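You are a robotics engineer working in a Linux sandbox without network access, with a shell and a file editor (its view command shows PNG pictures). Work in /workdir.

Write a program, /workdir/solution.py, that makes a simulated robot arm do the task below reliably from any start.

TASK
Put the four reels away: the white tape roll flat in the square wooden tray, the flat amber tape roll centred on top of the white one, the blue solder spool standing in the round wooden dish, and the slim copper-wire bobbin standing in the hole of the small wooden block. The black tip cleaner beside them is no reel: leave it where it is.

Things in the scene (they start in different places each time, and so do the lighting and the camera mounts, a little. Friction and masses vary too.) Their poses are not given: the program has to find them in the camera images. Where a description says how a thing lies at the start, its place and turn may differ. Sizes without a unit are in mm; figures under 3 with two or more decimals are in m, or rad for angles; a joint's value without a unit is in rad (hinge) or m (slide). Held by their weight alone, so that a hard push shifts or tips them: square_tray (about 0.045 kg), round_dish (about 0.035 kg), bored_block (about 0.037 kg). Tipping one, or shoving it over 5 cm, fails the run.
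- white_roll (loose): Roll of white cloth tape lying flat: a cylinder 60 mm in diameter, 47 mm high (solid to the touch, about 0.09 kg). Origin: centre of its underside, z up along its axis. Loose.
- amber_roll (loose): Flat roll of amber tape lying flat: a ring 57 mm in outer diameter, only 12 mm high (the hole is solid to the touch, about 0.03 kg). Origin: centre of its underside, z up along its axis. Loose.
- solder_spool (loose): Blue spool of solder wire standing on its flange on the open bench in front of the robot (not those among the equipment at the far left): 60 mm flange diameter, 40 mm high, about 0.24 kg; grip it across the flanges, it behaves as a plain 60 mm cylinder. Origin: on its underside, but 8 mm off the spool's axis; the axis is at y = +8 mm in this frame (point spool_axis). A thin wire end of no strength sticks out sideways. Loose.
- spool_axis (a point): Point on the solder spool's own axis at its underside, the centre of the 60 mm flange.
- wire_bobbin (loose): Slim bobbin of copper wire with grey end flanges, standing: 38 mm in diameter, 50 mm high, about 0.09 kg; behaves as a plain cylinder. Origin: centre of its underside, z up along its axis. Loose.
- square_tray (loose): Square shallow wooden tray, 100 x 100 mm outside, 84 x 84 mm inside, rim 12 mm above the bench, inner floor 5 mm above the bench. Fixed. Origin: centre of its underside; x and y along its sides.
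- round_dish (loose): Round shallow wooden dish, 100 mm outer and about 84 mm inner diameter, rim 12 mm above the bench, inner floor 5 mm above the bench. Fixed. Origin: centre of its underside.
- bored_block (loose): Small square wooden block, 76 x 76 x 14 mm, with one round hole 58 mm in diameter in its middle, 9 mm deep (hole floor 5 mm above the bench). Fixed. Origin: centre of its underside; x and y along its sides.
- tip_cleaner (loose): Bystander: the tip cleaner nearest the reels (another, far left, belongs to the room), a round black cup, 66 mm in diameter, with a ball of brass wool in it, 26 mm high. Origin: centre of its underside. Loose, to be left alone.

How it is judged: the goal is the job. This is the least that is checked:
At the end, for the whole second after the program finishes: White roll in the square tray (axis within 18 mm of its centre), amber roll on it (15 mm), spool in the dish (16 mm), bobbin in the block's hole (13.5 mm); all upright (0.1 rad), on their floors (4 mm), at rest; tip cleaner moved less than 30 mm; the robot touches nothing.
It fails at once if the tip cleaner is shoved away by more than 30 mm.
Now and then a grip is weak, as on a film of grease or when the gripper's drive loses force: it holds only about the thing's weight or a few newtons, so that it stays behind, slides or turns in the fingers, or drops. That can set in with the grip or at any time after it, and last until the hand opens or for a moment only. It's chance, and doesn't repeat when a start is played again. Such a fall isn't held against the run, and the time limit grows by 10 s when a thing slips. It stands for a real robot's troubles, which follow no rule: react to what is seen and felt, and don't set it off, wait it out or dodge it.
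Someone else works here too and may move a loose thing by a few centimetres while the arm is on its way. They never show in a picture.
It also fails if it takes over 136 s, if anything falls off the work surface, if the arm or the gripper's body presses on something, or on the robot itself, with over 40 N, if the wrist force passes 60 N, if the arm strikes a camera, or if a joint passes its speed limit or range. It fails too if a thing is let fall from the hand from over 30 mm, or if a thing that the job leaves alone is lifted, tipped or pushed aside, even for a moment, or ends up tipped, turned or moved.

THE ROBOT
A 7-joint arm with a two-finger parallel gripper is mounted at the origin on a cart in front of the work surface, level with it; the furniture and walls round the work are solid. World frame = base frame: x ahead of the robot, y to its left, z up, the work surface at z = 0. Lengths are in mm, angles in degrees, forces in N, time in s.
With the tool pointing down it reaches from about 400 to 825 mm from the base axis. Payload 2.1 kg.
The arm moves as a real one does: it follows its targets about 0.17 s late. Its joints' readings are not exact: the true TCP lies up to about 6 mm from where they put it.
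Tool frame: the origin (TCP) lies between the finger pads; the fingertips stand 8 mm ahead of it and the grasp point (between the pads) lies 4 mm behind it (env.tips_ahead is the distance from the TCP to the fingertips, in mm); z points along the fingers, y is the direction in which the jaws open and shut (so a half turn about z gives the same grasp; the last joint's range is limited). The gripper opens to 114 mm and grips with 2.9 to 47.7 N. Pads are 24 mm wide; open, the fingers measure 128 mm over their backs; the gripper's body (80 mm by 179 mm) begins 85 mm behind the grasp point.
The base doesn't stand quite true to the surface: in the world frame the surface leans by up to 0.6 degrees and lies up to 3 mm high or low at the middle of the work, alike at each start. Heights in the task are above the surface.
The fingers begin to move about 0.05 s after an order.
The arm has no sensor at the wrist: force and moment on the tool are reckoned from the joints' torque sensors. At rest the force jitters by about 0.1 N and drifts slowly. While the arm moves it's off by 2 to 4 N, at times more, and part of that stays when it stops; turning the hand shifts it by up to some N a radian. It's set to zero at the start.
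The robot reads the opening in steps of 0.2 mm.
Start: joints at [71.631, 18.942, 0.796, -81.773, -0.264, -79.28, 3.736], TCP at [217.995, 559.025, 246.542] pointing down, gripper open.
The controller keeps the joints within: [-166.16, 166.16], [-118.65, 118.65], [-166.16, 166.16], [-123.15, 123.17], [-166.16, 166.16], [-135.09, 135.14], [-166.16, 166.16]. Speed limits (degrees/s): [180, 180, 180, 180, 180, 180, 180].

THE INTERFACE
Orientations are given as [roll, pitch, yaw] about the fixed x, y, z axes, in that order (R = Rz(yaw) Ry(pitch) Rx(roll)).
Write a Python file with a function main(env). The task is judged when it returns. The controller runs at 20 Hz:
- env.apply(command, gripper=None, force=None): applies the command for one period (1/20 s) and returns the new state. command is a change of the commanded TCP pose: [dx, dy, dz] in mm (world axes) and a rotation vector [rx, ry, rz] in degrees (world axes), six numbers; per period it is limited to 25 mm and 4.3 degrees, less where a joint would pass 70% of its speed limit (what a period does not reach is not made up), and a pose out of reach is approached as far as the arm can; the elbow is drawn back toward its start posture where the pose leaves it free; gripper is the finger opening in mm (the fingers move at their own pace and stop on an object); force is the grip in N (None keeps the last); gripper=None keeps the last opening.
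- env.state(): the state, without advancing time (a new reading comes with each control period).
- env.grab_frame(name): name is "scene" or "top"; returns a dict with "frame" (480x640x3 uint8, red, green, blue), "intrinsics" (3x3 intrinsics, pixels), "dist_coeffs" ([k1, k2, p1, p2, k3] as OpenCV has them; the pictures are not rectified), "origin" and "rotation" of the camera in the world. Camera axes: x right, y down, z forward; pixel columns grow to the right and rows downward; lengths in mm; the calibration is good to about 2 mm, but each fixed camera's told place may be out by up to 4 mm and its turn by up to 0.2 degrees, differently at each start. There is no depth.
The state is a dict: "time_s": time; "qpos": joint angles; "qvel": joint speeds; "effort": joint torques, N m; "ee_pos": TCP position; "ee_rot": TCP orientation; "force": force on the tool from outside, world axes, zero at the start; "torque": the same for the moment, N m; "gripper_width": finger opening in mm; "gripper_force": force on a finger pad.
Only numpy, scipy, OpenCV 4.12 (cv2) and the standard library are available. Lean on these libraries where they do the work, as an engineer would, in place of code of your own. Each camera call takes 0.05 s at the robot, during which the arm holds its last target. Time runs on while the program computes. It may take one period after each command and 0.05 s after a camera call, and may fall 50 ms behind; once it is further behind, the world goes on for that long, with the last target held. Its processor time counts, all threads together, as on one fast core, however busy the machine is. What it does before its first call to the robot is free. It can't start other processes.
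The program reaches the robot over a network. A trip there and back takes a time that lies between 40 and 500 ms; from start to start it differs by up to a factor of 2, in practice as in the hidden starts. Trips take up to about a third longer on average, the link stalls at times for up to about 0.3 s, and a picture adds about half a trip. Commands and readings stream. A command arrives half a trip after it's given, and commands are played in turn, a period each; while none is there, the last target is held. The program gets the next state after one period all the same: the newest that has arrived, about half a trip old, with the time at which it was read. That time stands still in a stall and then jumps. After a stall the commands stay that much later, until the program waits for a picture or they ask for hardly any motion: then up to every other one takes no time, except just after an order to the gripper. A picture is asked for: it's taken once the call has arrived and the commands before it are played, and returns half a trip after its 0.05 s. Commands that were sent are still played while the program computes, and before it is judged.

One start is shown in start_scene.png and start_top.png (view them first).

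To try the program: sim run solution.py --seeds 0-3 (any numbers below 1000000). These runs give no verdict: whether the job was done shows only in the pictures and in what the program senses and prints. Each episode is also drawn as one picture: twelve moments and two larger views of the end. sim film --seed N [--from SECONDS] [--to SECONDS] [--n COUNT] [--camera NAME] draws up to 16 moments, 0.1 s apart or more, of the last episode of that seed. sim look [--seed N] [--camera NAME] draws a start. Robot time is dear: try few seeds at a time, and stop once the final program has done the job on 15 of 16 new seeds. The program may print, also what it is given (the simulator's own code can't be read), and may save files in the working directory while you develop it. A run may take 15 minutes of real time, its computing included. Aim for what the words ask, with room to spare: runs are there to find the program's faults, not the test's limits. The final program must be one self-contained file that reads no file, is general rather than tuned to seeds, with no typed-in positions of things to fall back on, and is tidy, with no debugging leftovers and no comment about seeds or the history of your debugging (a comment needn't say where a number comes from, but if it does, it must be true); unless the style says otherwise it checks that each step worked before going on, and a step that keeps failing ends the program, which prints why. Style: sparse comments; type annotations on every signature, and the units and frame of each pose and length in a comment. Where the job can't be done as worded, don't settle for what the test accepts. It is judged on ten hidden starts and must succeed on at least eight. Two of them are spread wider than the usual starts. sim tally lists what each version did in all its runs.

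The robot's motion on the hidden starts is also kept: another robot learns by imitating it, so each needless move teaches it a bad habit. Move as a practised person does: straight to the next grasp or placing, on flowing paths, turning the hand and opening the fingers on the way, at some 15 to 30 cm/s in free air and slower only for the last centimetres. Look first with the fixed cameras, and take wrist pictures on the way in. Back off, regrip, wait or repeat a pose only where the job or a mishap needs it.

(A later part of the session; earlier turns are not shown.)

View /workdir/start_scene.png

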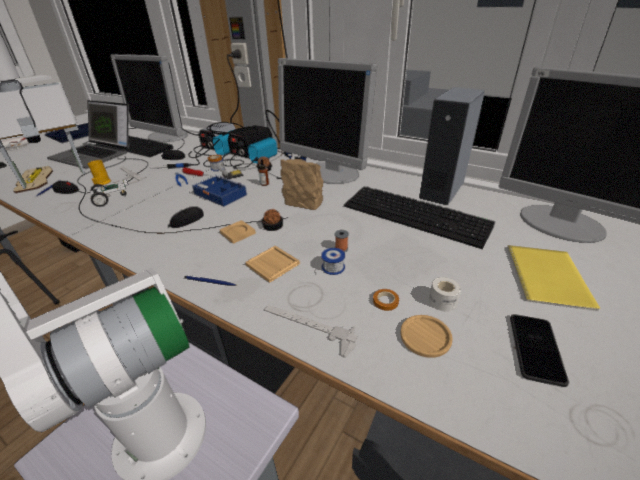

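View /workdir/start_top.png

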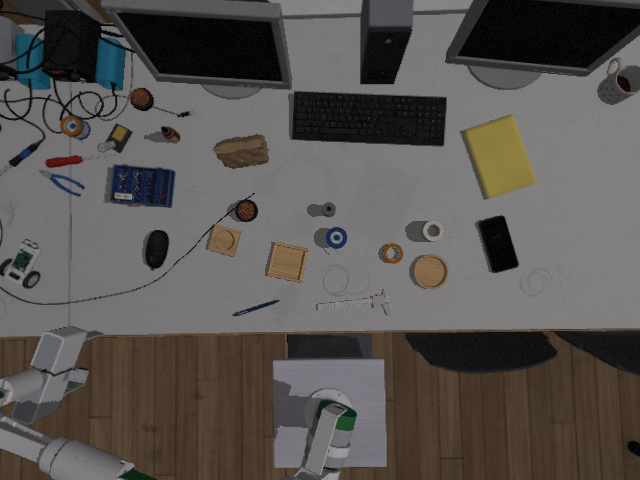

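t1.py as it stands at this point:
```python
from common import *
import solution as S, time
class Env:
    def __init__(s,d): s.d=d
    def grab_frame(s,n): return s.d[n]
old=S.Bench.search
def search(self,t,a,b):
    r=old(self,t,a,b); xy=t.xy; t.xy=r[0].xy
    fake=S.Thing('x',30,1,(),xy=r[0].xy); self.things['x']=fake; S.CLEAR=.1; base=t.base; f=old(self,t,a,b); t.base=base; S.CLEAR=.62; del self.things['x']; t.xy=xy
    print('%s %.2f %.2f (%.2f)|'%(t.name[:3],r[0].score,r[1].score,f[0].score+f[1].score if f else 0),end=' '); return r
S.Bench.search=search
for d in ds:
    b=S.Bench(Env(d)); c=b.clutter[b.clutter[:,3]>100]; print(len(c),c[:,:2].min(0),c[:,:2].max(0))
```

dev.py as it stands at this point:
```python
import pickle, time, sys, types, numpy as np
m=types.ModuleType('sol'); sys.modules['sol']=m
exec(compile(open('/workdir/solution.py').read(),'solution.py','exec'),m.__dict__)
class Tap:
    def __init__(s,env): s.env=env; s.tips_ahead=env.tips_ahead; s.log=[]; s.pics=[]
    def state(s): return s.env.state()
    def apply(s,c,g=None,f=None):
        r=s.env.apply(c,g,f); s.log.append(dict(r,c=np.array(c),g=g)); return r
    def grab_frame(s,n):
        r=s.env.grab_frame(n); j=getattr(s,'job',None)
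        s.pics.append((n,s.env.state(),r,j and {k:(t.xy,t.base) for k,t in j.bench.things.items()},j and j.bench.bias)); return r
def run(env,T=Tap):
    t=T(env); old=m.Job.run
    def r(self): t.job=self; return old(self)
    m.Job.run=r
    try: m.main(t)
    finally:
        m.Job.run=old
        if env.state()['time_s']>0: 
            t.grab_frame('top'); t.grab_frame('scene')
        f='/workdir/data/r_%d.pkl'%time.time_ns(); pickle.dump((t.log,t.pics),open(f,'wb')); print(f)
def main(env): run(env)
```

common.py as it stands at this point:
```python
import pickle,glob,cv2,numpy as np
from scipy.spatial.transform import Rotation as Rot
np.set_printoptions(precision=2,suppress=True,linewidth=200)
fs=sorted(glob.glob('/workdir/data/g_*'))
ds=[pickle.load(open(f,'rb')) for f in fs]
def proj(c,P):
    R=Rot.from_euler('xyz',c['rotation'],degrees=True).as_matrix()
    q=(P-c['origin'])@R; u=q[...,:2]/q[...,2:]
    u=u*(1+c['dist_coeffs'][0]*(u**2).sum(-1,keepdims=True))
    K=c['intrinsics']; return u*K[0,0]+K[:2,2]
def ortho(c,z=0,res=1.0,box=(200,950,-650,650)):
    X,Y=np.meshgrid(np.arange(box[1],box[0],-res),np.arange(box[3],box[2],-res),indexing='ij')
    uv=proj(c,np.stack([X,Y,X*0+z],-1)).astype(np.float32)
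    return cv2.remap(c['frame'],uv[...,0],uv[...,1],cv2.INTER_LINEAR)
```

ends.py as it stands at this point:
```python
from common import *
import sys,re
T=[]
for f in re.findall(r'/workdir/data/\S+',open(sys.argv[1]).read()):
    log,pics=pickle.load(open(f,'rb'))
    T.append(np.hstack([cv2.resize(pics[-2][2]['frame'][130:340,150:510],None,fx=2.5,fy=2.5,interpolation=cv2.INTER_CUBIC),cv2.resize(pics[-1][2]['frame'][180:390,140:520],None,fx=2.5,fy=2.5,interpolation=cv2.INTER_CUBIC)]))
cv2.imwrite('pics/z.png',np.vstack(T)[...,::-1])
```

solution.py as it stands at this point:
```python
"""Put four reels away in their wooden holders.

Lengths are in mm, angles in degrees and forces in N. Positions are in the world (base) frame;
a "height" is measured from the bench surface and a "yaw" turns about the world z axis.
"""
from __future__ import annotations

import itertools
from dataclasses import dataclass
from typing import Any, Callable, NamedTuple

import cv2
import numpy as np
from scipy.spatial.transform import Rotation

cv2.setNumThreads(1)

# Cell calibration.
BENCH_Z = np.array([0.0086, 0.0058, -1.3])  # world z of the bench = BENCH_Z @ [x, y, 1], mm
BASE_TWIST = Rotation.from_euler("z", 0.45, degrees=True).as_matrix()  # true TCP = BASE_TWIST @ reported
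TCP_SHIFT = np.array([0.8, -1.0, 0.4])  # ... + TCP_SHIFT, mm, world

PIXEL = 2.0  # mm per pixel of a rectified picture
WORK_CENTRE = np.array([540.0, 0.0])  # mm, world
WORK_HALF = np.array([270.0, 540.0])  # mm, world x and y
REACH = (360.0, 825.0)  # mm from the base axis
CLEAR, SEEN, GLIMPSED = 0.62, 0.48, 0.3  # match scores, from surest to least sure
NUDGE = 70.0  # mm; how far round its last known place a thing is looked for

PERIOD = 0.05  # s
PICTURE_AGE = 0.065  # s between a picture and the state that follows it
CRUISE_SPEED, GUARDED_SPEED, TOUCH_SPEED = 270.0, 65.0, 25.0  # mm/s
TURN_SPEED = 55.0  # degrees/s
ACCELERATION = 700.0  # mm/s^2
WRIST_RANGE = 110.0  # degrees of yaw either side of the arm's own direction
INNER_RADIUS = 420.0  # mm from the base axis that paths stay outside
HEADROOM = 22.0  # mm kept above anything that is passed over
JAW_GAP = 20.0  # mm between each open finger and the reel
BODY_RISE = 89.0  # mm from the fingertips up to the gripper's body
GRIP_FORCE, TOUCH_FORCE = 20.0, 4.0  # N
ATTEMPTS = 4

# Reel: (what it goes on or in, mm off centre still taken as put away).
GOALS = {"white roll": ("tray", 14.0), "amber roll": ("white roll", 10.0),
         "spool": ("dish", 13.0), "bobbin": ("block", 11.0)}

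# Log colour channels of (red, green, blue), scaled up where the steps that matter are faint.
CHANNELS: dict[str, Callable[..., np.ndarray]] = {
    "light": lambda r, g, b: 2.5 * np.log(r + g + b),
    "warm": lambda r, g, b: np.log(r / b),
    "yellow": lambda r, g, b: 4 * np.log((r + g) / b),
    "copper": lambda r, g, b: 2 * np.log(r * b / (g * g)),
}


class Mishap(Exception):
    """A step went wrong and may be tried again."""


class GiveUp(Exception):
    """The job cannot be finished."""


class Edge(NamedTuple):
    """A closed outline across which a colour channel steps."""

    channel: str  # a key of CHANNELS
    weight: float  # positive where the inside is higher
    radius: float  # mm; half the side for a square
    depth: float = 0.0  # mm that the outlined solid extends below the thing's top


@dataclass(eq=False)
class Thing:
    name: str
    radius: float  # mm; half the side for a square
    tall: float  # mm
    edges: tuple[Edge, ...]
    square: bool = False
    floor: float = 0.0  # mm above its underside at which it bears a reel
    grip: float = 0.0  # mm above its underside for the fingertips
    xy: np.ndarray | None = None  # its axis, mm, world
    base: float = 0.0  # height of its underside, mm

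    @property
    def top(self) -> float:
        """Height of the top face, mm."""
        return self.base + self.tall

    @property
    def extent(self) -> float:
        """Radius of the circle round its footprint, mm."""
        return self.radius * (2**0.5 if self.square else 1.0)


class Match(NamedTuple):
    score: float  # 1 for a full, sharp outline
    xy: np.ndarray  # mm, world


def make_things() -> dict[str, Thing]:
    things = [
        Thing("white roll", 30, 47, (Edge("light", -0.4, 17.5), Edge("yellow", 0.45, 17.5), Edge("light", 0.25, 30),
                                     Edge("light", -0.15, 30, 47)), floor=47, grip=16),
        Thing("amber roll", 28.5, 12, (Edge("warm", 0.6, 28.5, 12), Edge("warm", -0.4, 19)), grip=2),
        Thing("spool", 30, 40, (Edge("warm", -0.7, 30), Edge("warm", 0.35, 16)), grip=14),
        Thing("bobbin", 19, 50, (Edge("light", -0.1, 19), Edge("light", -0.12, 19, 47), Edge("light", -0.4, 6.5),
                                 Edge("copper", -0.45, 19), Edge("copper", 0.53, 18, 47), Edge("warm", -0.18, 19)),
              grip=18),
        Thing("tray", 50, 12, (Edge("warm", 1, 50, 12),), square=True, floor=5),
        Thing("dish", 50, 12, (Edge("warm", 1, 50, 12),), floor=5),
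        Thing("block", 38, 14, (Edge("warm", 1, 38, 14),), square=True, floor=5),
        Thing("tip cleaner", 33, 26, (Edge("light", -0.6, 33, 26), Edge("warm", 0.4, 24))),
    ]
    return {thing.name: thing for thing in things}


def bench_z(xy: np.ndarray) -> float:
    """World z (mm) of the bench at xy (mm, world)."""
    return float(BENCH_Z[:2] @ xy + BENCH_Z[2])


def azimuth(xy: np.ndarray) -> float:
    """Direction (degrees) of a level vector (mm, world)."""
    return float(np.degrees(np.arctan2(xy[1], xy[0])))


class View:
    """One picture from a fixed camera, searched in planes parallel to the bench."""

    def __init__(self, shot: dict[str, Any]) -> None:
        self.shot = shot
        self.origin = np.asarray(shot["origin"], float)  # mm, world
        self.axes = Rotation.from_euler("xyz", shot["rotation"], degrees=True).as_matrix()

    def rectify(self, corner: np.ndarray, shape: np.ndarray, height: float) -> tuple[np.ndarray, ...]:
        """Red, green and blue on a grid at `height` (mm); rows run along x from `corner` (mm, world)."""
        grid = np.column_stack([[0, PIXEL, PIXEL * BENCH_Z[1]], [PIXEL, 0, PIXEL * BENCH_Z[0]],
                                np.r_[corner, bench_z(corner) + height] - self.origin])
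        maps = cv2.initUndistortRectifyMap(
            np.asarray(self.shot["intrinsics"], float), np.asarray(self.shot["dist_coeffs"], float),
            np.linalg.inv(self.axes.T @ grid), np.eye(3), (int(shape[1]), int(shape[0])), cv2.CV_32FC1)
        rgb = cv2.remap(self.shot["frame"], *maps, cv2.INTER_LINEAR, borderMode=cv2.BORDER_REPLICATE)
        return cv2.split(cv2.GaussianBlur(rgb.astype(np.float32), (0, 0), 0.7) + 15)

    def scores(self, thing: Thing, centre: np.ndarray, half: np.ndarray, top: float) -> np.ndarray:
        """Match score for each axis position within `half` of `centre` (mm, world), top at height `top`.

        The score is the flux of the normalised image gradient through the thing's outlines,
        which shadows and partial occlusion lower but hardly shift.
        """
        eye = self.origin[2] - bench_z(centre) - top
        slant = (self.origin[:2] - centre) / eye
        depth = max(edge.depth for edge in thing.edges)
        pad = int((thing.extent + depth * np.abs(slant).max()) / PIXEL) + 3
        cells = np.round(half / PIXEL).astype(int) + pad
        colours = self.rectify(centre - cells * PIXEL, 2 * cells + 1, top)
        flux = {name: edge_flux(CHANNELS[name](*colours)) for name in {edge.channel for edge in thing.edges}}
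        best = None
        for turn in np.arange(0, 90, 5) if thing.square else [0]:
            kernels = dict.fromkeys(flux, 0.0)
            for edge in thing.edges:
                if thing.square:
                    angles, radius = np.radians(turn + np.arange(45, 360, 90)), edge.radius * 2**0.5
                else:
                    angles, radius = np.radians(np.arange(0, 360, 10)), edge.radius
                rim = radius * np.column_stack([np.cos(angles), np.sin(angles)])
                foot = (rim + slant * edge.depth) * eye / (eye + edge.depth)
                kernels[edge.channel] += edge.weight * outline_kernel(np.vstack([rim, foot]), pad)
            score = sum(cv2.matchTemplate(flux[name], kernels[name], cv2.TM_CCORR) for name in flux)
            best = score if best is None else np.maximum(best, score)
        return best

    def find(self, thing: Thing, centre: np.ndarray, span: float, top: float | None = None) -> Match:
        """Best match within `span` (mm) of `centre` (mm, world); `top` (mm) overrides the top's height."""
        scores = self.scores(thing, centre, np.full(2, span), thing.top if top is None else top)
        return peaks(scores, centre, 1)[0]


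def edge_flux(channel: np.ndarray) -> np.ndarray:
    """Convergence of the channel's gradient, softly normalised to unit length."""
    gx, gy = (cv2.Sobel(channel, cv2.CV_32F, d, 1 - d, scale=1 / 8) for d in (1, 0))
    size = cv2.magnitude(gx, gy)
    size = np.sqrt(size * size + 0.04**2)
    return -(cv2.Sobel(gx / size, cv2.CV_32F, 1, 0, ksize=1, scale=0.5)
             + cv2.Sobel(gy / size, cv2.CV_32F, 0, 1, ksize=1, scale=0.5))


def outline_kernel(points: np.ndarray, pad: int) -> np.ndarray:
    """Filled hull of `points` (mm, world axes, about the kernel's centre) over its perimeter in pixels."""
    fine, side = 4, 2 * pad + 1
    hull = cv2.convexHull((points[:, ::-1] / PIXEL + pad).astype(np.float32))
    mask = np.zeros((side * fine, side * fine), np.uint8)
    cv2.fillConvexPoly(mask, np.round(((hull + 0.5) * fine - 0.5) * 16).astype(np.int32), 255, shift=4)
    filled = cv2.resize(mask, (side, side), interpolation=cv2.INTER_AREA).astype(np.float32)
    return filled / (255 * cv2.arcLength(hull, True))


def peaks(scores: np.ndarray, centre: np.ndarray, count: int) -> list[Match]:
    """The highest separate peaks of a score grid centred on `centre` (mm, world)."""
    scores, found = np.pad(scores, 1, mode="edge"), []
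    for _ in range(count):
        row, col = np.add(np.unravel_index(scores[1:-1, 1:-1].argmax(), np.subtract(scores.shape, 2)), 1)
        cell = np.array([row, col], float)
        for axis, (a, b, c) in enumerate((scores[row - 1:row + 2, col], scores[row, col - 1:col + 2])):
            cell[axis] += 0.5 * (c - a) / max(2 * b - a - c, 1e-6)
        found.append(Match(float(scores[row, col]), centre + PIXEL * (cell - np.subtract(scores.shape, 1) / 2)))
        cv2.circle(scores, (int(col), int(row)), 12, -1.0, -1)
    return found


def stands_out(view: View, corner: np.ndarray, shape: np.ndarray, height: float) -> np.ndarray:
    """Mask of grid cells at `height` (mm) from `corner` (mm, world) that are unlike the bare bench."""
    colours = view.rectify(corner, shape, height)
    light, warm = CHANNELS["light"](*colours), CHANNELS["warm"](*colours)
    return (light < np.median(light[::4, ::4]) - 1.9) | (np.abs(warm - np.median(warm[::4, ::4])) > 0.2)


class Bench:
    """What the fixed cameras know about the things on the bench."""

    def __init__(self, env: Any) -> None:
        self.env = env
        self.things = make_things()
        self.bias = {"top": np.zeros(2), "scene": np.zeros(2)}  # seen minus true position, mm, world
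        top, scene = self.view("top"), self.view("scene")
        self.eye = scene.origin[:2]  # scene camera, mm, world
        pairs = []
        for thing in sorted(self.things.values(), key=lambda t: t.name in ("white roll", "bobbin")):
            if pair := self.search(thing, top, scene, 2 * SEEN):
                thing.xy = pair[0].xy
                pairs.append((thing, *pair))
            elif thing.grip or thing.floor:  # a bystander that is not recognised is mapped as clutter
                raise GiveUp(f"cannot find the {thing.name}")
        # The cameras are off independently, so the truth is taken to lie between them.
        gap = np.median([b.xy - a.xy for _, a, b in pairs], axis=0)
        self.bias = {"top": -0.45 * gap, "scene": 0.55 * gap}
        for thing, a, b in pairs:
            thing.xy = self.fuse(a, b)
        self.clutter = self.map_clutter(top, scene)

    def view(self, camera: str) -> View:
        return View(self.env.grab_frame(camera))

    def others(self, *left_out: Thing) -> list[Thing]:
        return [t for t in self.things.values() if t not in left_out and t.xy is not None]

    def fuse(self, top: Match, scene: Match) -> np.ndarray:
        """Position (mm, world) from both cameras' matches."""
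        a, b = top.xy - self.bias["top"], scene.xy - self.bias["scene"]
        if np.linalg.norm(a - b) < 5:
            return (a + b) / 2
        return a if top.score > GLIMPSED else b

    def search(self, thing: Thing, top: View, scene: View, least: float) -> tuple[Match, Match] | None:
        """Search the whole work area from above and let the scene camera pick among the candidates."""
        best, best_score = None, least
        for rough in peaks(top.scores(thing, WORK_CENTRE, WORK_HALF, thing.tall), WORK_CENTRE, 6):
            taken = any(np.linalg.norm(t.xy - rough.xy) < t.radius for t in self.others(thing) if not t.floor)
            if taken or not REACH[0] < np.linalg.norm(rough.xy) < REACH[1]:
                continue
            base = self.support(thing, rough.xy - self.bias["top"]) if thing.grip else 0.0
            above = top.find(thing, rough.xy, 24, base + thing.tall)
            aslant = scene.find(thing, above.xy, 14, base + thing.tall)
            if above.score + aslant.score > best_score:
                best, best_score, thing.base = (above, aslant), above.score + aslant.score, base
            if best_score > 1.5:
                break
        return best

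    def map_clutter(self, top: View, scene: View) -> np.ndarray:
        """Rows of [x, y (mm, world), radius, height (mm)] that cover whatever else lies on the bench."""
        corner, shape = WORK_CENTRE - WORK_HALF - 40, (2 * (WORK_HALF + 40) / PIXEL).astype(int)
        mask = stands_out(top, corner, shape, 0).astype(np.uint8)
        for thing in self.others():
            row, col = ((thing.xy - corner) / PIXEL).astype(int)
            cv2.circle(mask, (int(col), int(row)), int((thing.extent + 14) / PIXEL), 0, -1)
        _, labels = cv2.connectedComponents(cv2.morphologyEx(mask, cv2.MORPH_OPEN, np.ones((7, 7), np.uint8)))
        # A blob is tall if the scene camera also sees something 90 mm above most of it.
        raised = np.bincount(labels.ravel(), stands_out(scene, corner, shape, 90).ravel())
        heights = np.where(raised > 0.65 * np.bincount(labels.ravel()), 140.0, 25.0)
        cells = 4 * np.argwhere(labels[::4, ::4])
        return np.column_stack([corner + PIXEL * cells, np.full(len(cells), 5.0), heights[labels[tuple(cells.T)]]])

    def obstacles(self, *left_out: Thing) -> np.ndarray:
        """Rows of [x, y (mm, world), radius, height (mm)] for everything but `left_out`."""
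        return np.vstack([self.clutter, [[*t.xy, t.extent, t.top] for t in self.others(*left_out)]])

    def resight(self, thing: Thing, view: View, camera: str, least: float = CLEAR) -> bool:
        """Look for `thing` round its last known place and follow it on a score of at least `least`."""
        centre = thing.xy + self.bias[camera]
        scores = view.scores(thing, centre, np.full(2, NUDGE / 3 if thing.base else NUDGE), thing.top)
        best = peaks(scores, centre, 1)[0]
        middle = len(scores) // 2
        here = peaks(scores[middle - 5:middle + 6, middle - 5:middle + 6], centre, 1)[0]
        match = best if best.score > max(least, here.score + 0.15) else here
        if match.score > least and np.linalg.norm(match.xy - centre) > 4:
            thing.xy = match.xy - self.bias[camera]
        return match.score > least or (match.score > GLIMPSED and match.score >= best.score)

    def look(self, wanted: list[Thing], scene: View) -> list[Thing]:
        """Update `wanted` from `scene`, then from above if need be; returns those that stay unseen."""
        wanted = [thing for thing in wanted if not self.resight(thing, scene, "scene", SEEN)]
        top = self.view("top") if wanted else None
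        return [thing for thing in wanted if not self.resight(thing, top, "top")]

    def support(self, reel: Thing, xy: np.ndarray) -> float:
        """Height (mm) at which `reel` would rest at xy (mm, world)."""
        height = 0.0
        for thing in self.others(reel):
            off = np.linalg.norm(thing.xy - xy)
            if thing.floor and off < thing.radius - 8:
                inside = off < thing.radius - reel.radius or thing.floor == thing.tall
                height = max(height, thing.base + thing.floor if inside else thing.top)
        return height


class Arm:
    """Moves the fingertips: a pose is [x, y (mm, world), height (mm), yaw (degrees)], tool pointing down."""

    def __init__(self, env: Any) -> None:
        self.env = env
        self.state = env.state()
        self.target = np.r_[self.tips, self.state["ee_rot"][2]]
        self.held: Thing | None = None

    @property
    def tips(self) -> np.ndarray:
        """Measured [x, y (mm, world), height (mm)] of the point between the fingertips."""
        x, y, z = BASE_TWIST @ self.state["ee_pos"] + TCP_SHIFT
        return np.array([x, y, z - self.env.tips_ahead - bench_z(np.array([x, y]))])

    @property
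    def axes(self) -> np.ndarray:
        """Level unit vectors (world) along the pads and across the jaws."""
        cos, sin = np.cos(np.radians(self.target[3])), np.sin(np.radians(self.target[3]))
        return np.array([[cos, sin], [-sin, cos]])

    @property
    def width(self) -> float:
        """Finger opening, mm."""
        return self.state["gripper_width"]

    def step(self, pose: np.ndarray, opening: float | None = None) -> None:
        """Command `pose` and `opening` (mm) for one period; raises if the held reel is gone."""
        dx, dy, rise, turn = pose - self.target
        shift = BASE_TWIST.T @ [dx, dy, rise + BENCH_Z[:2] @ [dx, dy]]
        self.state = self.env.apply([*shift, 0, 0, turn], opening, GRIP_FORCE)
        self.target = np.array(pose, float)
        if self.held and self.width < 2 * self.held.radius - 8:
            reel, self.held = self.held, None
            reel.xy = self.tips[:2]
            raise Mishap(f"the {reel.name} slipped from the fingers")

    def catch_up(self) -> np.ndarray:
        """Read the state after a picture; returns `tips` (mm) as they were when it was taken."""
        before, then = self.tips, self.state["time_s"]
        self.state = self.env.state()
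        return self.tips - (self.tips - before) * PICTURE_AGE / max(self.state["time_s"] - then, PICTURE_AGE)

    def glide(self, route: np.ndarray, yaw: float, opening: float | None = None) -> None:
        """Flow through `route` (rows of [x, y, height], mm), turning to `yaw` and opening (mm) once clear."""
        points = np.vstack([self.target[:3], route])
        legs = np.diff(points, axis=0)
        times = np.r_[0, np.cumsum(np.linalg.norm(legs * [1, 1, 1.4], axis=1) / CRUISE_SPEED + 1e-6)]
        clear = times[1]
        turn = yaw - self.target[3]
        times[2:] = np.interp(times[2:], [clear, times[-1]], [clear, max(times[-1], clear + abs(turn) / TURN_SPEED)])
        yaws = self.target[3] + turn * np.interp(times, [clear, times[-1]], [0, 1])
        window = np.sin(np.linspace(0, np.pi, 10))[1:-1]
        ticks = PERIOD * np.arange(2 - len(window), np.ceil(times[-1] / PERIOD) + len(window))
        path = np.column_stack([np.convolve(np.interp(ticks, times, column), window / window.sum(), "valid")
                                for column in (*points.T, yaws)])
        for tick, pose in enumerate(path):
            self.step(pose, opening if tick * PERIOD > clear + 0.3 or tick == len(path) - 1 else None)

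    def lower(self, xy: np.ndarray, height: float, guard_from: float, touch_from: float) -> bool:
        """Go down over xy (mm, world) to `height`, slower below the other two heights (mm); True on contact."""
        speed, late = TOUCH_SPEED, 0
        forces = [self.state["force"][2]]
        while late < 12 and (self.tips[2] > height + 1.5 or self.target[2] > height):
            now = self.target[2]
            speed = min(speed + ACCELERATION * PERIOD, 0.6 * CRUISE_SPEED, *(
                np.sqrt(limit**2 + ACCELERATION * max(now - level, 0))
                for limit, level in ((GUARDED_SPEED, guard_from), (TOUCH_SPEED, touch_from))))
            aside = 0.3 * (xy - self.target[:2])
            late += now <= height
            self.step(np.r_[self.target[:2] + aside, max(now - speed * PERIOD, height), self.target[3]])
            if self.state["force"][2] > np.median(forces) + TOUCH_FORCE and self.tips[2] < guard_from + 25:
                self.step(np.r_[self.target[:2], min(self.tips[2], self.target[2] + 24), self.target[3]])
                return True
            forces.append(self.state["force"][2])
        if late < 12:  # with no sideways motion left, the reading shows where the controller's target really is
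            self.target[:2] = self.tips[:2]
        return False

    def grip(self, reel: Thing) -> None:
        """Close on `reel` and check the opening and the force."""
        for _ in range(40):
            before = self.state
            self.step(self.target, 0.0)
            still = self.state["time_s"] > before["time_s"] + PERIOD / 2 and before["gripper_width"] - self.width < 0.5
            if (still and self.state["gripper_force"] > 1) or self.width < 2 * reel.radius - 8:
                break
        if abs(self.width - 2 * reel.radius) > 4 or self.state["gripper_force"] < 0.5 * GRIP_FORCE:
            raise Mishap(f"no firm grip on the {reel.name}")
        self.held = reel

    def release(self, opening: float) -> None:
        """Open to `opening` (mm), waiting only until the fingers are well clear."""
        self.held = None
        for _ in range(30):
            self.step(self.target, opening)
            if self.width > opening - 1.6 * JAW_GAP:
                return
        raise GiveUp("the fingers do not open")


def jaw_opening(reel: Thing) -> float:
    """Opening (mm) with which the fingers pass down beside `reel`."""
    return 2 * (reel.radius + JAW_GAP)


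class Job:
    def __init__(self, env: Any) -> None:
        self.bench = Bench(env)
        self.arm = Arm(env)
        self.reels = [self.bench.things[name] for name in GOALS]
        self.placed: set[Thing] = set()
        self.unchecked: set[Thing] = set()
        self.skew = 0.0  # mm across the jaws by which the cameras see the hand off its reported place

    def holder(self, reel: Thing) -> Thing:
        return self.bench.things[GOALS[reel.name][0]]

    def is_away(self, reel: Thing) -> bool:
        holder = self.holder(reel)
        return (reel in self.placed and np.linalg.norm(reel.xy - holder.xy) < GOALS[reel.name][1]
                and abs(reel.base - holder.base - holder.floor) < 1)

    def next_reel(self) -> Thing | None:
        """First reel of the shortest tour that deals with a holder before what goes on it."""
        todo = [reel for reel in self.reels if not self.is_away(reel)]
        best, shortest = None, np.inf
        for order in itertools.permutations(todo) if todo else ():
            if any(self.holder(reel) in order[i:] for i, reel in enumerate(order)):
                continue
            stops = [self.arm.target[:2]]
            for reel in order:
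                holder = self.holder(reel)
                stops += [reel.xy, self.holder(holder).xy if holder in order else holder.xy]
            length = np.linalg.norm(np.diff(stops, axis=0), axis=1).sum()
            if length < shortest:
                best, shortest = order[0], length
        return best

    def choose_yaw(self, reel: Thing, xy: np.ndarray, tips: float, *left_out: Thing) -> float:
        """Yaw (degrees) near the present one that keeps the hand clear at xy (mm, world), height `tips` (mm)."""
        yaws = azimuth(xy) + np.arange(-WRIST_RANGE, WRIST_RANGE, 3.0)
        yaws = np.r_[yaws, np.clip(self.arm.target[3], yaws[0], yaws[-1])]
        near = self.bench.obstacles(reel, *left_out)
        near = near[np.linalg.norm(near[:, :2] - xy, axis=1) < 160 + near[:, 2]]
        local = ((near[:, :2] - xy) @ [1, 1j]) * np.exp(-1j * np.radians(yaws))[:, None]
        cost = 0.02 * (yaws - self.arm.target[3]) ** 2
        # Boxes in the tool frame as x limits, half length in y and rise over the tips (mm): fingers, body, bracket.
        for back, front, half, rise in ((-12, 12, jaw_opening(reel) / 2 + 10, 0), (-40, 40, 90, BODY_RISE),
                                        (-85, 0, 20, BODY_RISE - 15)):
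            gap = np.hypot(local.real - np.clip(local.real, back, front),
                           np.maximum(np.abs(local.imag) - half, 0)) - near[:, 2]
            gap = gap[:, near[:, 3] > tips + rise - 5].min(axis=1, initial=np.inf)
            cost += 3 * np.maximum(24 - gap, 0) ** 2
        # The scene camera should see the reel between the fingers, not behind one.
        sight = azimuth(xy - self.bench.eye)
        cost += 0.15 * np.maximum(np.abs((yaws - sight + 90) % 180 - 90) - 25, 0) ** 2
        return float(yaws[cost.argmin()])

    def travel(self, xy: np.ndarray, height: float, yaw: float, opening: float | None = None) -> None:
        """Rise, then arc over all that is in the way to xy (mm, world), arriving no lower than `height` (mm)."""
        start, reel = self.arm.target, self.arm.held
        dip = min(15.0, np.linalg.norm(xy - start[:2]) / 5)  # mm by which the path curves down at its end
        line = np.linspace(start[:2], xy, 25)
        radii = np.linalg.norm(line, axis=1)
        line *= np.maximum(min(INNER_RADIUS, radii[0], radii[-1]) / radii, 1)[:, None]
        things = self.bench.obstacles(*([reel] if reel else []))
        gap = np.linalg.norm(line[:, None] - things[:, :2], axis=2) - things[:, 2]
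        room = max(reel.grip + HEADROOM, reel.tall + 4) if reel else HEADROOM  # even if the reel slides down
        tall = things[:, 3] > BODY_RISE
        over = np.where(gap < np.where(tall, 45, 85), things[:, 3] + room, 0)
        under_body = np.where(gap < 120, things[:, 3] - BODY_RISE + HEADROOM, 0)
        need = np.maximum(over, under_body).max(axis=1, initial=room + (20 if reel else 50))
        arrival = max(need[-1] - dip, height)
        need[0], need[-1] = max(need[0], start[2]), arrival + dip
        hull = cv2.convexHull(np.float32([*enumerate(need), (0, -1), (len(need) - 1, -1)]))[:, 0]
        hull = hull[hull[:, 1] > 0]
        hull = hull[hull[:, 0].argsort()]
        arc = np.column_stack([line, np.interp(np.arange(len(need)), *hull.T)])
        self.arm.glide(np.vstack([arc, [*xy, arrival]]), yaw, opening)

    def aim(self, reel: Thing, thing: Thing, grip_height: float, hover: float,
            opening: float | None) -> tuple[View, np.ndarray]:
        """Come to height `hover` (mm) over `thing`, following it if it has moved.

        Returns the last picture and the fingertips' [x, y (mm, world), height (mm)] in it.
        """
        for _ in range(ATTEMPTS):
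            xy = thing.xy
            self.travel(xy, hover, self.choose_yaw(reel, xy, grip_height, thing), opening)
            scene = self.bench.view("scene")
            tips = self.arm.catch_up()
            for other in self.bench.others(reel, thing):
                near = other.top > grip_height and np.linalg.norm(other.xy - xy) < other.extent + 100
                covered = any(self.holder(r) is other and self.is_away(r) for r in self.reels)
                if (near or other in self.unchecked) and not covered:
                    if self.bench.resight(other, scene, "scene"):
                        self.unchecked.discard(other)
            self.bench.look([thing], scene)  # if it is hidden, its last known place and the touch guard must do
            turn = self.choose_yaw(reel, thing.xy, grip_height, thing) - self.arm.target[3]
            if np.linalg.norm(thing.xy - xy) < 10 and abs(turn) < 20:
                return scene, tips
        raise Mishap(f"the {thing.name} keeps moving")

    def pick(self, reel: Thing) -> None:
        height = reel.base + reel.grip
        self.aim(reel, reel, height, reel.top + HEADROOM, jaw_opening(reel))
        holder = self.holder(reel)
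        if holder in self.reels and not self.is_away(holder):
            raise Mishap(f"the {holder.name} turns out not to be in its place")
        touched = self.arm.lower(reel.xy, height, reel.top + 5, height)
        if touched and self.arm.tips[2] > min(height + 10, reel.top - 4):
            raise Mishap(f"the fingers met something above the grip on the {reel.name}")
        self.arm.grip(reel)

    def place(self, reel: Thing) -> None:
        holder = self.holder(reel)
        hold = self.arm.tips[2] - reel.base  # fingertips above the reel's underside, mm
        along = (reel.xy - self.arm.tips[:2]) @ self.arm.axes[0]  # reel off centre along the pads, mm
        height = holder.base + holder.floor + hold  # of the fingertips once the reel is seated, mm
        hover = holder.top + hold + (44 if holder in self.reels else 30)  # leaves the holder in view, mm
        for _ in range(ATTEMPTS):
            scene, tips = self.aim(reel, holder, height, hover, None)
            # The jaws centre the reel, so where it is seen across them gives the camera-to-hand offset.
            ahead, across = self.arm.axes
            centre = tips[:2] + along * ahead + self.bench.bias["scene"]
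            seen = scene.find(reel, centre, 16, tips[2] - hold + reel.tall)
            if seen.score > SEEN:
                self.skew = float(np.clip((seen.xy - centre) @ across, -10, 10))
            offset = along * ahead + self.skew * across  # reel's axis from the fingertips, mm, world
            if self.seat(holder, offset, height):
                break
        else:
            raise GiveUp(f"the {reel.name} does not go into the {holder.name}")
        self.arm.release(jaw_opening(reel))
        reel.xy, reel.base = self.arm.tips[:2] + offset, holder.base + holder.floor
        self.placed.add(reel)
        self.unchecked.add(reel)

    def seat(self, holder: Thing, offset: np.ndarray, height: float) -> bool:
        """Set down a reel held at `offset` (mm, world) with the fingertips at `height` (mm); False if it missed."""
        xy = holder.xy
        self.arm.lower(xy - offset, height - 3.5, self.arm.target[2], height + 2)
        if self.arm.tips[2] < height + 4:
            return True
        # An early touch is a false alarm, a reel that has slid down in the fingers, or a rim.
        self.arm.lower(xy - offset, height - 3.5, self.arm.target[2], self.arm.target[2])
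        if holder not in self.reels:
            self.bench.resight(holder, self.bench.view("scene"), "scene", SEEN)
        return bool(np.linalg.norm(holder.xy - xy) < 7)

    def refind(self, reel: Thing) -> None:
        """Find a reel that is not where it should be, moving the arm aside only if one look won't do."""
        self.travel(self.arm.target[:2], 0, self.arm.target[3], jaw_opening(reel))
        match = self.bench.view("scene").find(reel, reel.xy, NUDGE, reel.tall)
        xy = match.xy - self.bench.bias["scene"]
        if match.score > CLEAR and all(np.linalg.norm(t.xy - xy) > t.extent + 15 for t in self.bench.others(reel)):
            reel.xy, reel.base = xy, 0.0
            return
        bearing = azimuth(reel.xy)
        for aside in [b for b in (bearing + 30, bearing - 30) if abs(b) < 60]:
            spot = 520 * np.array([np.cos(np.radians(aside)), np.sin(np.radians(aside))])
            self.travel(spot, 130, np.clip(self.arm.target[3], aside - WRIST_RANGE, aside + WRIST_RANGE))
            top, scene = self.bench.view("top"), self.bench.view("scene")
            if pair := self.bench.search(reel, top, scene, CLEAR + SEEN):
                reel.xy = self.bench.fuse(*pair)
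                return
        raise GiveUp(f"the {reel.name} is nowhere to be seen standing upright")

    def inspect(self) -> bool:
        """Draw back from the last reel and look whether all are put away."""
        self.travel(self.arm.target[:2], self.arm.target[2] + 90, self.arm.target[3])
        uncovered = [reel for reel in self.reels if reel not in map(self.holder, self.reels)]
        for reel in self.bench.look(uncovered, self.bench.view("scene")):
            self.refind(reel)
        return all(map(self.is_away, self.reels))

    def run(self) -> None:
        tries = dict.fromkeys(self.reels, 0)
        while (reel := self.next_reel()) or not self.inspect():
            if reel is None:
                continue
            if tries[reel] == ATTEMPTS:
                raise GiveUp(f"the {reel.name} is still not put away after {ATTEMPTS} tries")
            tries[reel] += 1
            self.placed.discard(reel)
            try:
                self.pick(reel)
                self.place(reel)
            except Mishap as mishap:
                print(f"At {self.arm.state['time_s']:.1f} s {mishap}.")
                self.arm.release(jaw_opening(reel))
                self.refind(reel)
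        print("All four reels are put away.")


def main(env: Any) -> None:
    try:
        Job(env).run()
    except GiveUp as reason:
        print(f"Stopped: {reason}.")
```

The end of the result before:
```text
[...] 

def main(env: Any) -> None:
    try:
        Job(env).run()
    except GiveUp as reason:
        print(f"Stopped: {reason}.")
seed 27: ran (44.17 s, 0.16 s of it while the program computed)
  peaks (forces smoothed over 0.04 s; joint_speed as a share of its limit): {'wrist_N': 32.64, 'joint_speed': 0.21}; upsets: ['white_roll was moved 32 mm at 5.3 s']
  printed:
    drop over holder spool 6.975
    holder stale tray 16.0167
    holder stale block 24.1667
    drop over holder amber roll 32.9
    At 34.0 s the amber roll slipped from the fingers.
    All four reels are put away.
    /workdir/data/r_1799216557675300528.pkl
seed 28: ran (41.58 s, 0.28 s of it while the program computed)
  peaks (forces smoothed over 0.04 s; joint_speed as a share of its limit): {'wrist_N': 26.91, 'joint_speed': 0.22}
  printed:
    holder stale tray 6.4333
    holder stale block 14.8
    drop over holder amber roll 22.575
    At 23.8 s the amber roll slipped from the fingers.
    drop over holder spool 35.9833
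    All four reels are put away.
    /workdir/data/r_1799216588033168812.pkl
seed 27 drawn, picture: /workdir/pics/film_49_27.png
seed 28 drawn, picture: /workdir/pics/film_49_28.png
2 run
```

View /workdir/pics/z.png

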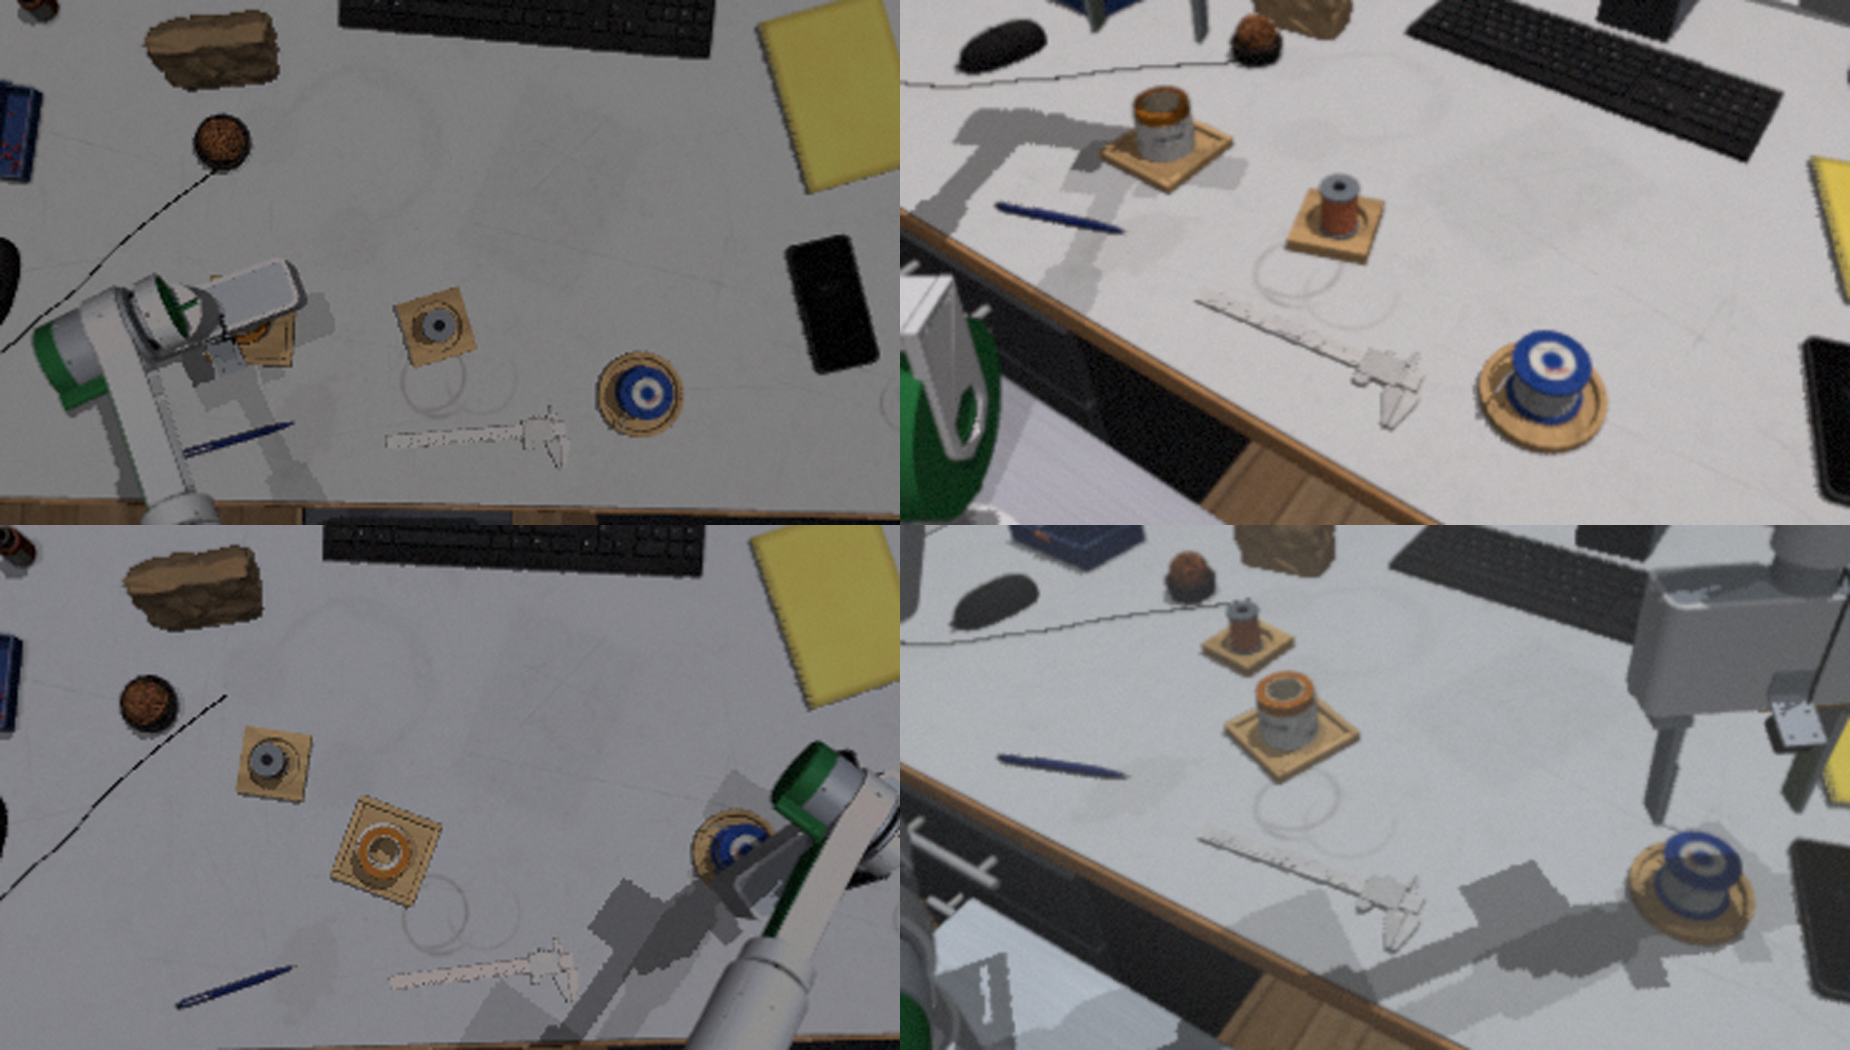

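```bash
cd /workdir; python3 - <<'E'
s=open('solution.py').read()
def rep(a,b):
    global s
    assert s.count(a)==1,a
    s=s.replace(a,b)
i=s.index('\n# Log colour channels');j=s.index('\n\nclass Mishap')
s=s[:i]+s[j:]
rep("Any, Callable, NamedTuple","Any, NamedTuple")
rep("# a key of CHANNELS","# a name that colour_channel() knows")
rep('''def edge_flux(''','''def colour_channel(name: str, red: np.ndarray, green: np.ndarray, blue: np.ndarray) -> np.ndarray:
    """The log channel "light", "warm", "yellow" or "copper", scaled up where its steps are faint."""
    if name == "light":
        return 2.5 * np.log(red + green + blue)
    if name == "warm":
        return np.log(red / blue)
    if name == "yellow":
        return 4 * np.log((red + green) / blue)
    return 2 * np.log(red * blue / (green * green))


def edge_flux(''')
rep("CHANNELS[name](*colours)","colour_channel(name, *colours)")
rep('CHANNELS["light"](*colours), CHANNELS["warm"](*colours)','colour_channel("light", *colours), colour_channel("warm", *colours)')
i=s.index('        Thing("white roll"');j=s.index('        Thing("amber roll"');w=s[i:j];s=s[:i]+s[j:]
i=s.index('        Thing("bobbin"');j=s.index('        Thing("tray"');w+=s[i:j];s=s[:i]+s[j:]
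rep('    ]\n    return {thing.name',w+'    ]\n    return {thing.name')
rep('''Thing]:
    things = [''','''Thing]:
    """The things, most distinctive first, which is the order they are searched in."""
    things = [''')
rep('sorted(self.things.values(), key=lambda t: t.name in ("white roll", "bobbin"))','self.things.values()')
rep('''top: float | None = None) -> Match:
        """Best match within `span` (mm) of `centre` (mm, world); `top` (mm) overrides the top's height."""
        scores = self.scores(thing, centre, np.full(2, span), thing.top if top is None else top)
        return peaks(scores, centre, 1)[0]''','''top: float) -> Match:
        """Best match within `span` (mm) of `centre` (mm, world), the thing's top at height `top` (mm)."""
        return peaks(self.scores(thing, centre, np.full(2, span), top), centre, 1)[0]''')
rep("# 1 for a full","# about 1 for a full")
rep('raise Mishap(f"the {thing.name} keeps moving")','raise GiveUp(f"the {thing.name} keeps moving")')
rep('''"""Go down over xy (mm, world) to `height`, slower below the other two heights (mm); True on contact."""''','''"""Go down over xy (mm, world) to `height` (mm), stopping on contact; True if it touched.

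        It slows to GUARDED_SPEED by height `guard_from` and to TOUCH_SPEED by `touch_from` (mm).
        """''')
rep(''' + TOUCH_FORCE and self.tips[2] < guard_from + 25:''',''' + TOUCH_FORCE and self.tips[2] < guard_from + 25:''')
rep("        height = reel.base + reel.grip\n","        height = reel.base + reel.grip  # of the fingertips, mm\n")
rep("np.sin(np.radians(aside))])\n","np.sin(np.radians(aside))])  # mm, world\n")
rep("        line = np.linspace(start[:2], xy, 25)\n","        line = np.linspace(start[:2], xy, 25)  # mm, world\n")
rep("axis=2) - things[:, 2]\n","axis=2) - things[:, 2]  # mm\n")
rep("HEADROOM  # even if the reel slides down","HEADROOM  # mm, even if it slides down")
rep("initial=room + (20 if reel else 50))\n","initial=room + (20 if reel else 50))  # fingertip heights, mm\n")
rep('''(mm, world), height `tips` (mm)''','''(mm, world), height `tips` (mm)''')
rep('''`grip_height`''' if False else '''following it if it has moved.

''','''following it if it has moved.

        The hand is turned to be clear at `grip_height` (mm) and opened to `opening` (mm) on the way.
''')
open('solution.py','w').write(s)
E
awk 'length>120' solution.py; sed -n '/def resight/,/def lower/p' solution.py; python3 t1.py | cut -c1-190 | head -4
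sim run dev.py --seeds 29 | tee r3.log; python3 - <<'E'
from common import *
import re
log,_=pickle.load(open(re.search(r'/workdir/data/\S+',open('r3.log').read()).group(),'rb'))
t=np.array([s['time_s'] for s in log]);P=np.array([s['ee_pos'] for s in log]);v=np.linalg.norm(np.diff(P,axis=0),axis=1)/np.maximum(np.diff(t),1e-3)
I=np.full((700,1800,3),255,np.uint8)
for y,c,k in((v,(0,0,255),2),(P[1:,2],(255,0,0),2),(np.array([s['gripper_width'] for s in log[1:]]),(0,150,0),2),(np.array([s['ee_rot'][2] for s in log[1:]]),(0,0,0),2)):
    cv2.polylines(I,[np.c_[t[1:]*55,680-y*k].astype(np.int32)],False,c,1,cv2.LINE_AA)
for y in(0,100,200,300): cv2.line(I,(0,680-2*y),(1800,680-2*y),(200,200,200))
cv2.imwrite('pics/z.png',I)
E
```

View /workdir/pics/z.png

```text
    def resight(self, thing: Thing, view: View, camera: str, least: float = CLEAR) -> bool:
        """Look for `thing` round its last known place and follow it on a score of at least `least`."""
        centre = thing.xy + self.bias[camera]
        scores = view.scores(thing, centre, np.full(2, NUDGE / 3 if thing.base else NUDGE), thing.top)
        best = peaks(scores, centre, 1)[0]
        middle = len(scores) // 2
        here = peaks(scores[middle - 5:middle + 6, middle - 5:middle + 6], centre, 1)[0]
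        match = best if best.score > max(least, here.score + 0.15) else here
        if match.score > least and np.linalg.norm(match.xy - centre) > 4:
            thing.xy = match.xy - self.bias[camera]
        return match.score > least or (match.score > GLIMPSED and match.score >= best.score)

    def look(self, wanted: list[Thing], scene: View) -> list[Thing]:
        """Update `wanted` from `scene`, then from above if need be; returns those that stay unseen."""
        wanted = [thing for thing in wanted if not self.resight(thing, scene, "scene", SEEN)]
        top = self.view("top") if wanted else None
        return [thing for thing in wanted if not self.resight(thing, top, "top")]

    def support(self, reel: Thing, xy: np.ndarray) -> float:
        """Height (mm) at which `reel` would rest at xy (mm, world)."""
        height = 0.0
        for thing in self.others(reel):
            off = np.linalg.norm(thing.xy - xy)
            if thing.floor and off < thing.radius - 8:
                inside = off < thing.radius - reel.radius or thing.floor == thing.tall
                height = max(height, thing.base + thing.floor if inside else thing.top)
        return height


class Arm:
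    """Moves the fingertips: a pose is [x, y (mm, world), height (mm), yaw (degrees)], tool pointing down."""

    def __init__(self, env: Any) -> None:
        self.env = env
        self.state = env.state()
        self.target = np.r_[self.tips, self.state["ee_rot"][2]]
        self.held: Thing | None = None

    @property
    def tips(self) -> np.ndarray:
        """Measured [x, y (mm, world), height (mm)] of the point between the fingertips."""
        x, y, z = BASE_TWIST @ self.state["ee_pos"] + TCP_SHIFT
        return np.array([x, y, z - self.env.tips_ahead - bench_z(np.array([x, y]))])

    @property
    def axes(self) -> np.ndarray:
        """Level unit vectors (world) along the pads and across the jaws."""
        cos, sin = np.cos(np.radians(self.target[3])), np.sin(np.radians(self.target[3]))
        return np.array([[cos, sin], [-sin, cos]])

    @property
    def width(self) -> float:
        """Finger opening, mm."""
        return self.state["gripper_width"]

    def step(self, pose: np.ndarray, opening: float | None = None) -> None:
        """Command `pose` and `opening` (mm) for one period; raises if the held reel is gone."""
        dx, dy, rise, turn = pose - self.target
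        shift = BASE_TWIST.T @ [dx, dy, rise + BENCH_Z[:2] @ [dx, dy]]
        self.state = self.env.apply([*shift, 0, 0, turn], opening, GRIP_FORCE)
        self.target = np.array(pose, float)
        if self.held and self.width < 2 * self.held.radius - 8:
            reel, self.held = self.held, None
            reel.xy = self.tips[:2]
            raise Mishap(f"the {reel.name} slipped from the fingers")

    def catch_up(self) -> np.ndarray:
        """Read the state after a picture; returns `tips` (mm) as they were when it was taken."""
        before, then = self.tips, self.state["time_s"]
        self.state = self.env.state()
        return self.tips - (self.tips - before) * PICTURE_AGE / max(self.state["time_s"] - then, PICTURE_AGE)

    def glide(self, route: np.ndarray, yaw: float, opening: float | None = None) -> None:
        """Flow through `route` (rows of [x, y, height], mm), turning to `yaw` and opening (mm) once clear."""
        points = np.vstack([self.target[:3], route])
        legs = np.diff(points, axis=0)
        times = np.r_[0, np.cumsum(np.linalg.norm(legs * [1, 1, 1.4], axis=1) / CRUISE_SPEED + 1e-6)]
        clear = times[1]
        turn = yaw - self.target[3]
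        times[2:] = np.interp(times[2:], [clear, times[-1]], [clear, max(times[-1], clear + abs(turn) / TURN_SPEED)])
        yaws = self.target[3] + turn * np.interp(times, [clear, times[-1]], [0, 1])
        window = np.sin(np.linspace(0, np.pi, 10))[1:-1]
        ticks = PERIOD * np.arange(2 - len(window), np.ceil(times[-1] / PERIOD) + len(window))
        path = np.column_stack([np.convolve(np.interp(ticks, times, column), window / window.sum(), "valid")
                                for column in (*points.T, yaws)])
        for tick, pose in enumerate(path):
            self.step(pose, opening if tick * PERIOD > clear + 0.3 or tick == len(path) - 1 else None)

    def lower(self, xy: np.ndarray, height: float, guard_from: float, touch_from: float) -> bool:
seed 29: ran (30.52 s, 0.23 s of it while the program computed)
  peaks (forces smoothed over 0.04 s; joint_speed as a share of its limit): {'wrist_N': 10.06, 'joint_speed': 0.38}
  printed:
    All four reels are put away.
    /workdir/data/r_1799216676116425714.pkl
seed 29 drawn, picture: /workdir/pics/film_50_29.png
1 run
Traceback (most recent call last):
  File "/workdir/t1.py", line 13, in <module>
    b=S.Bench(Env(d)); c=b.clutter[b.clutter[:,3]>100]; print(len(c),c[:,:2].min(0),c[:,:2].max(0))
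  File "/workdir/solution.py", line 233, in __init__
    if pair := self.search(thing, top, scene, 2 * SEEN):
               ~~~~~~~~~~~^^^^^^^^^^^^^^^^^^^^^^^^^^^^^
TypeError: search() takes 4 positional arguments but 5 were given
```

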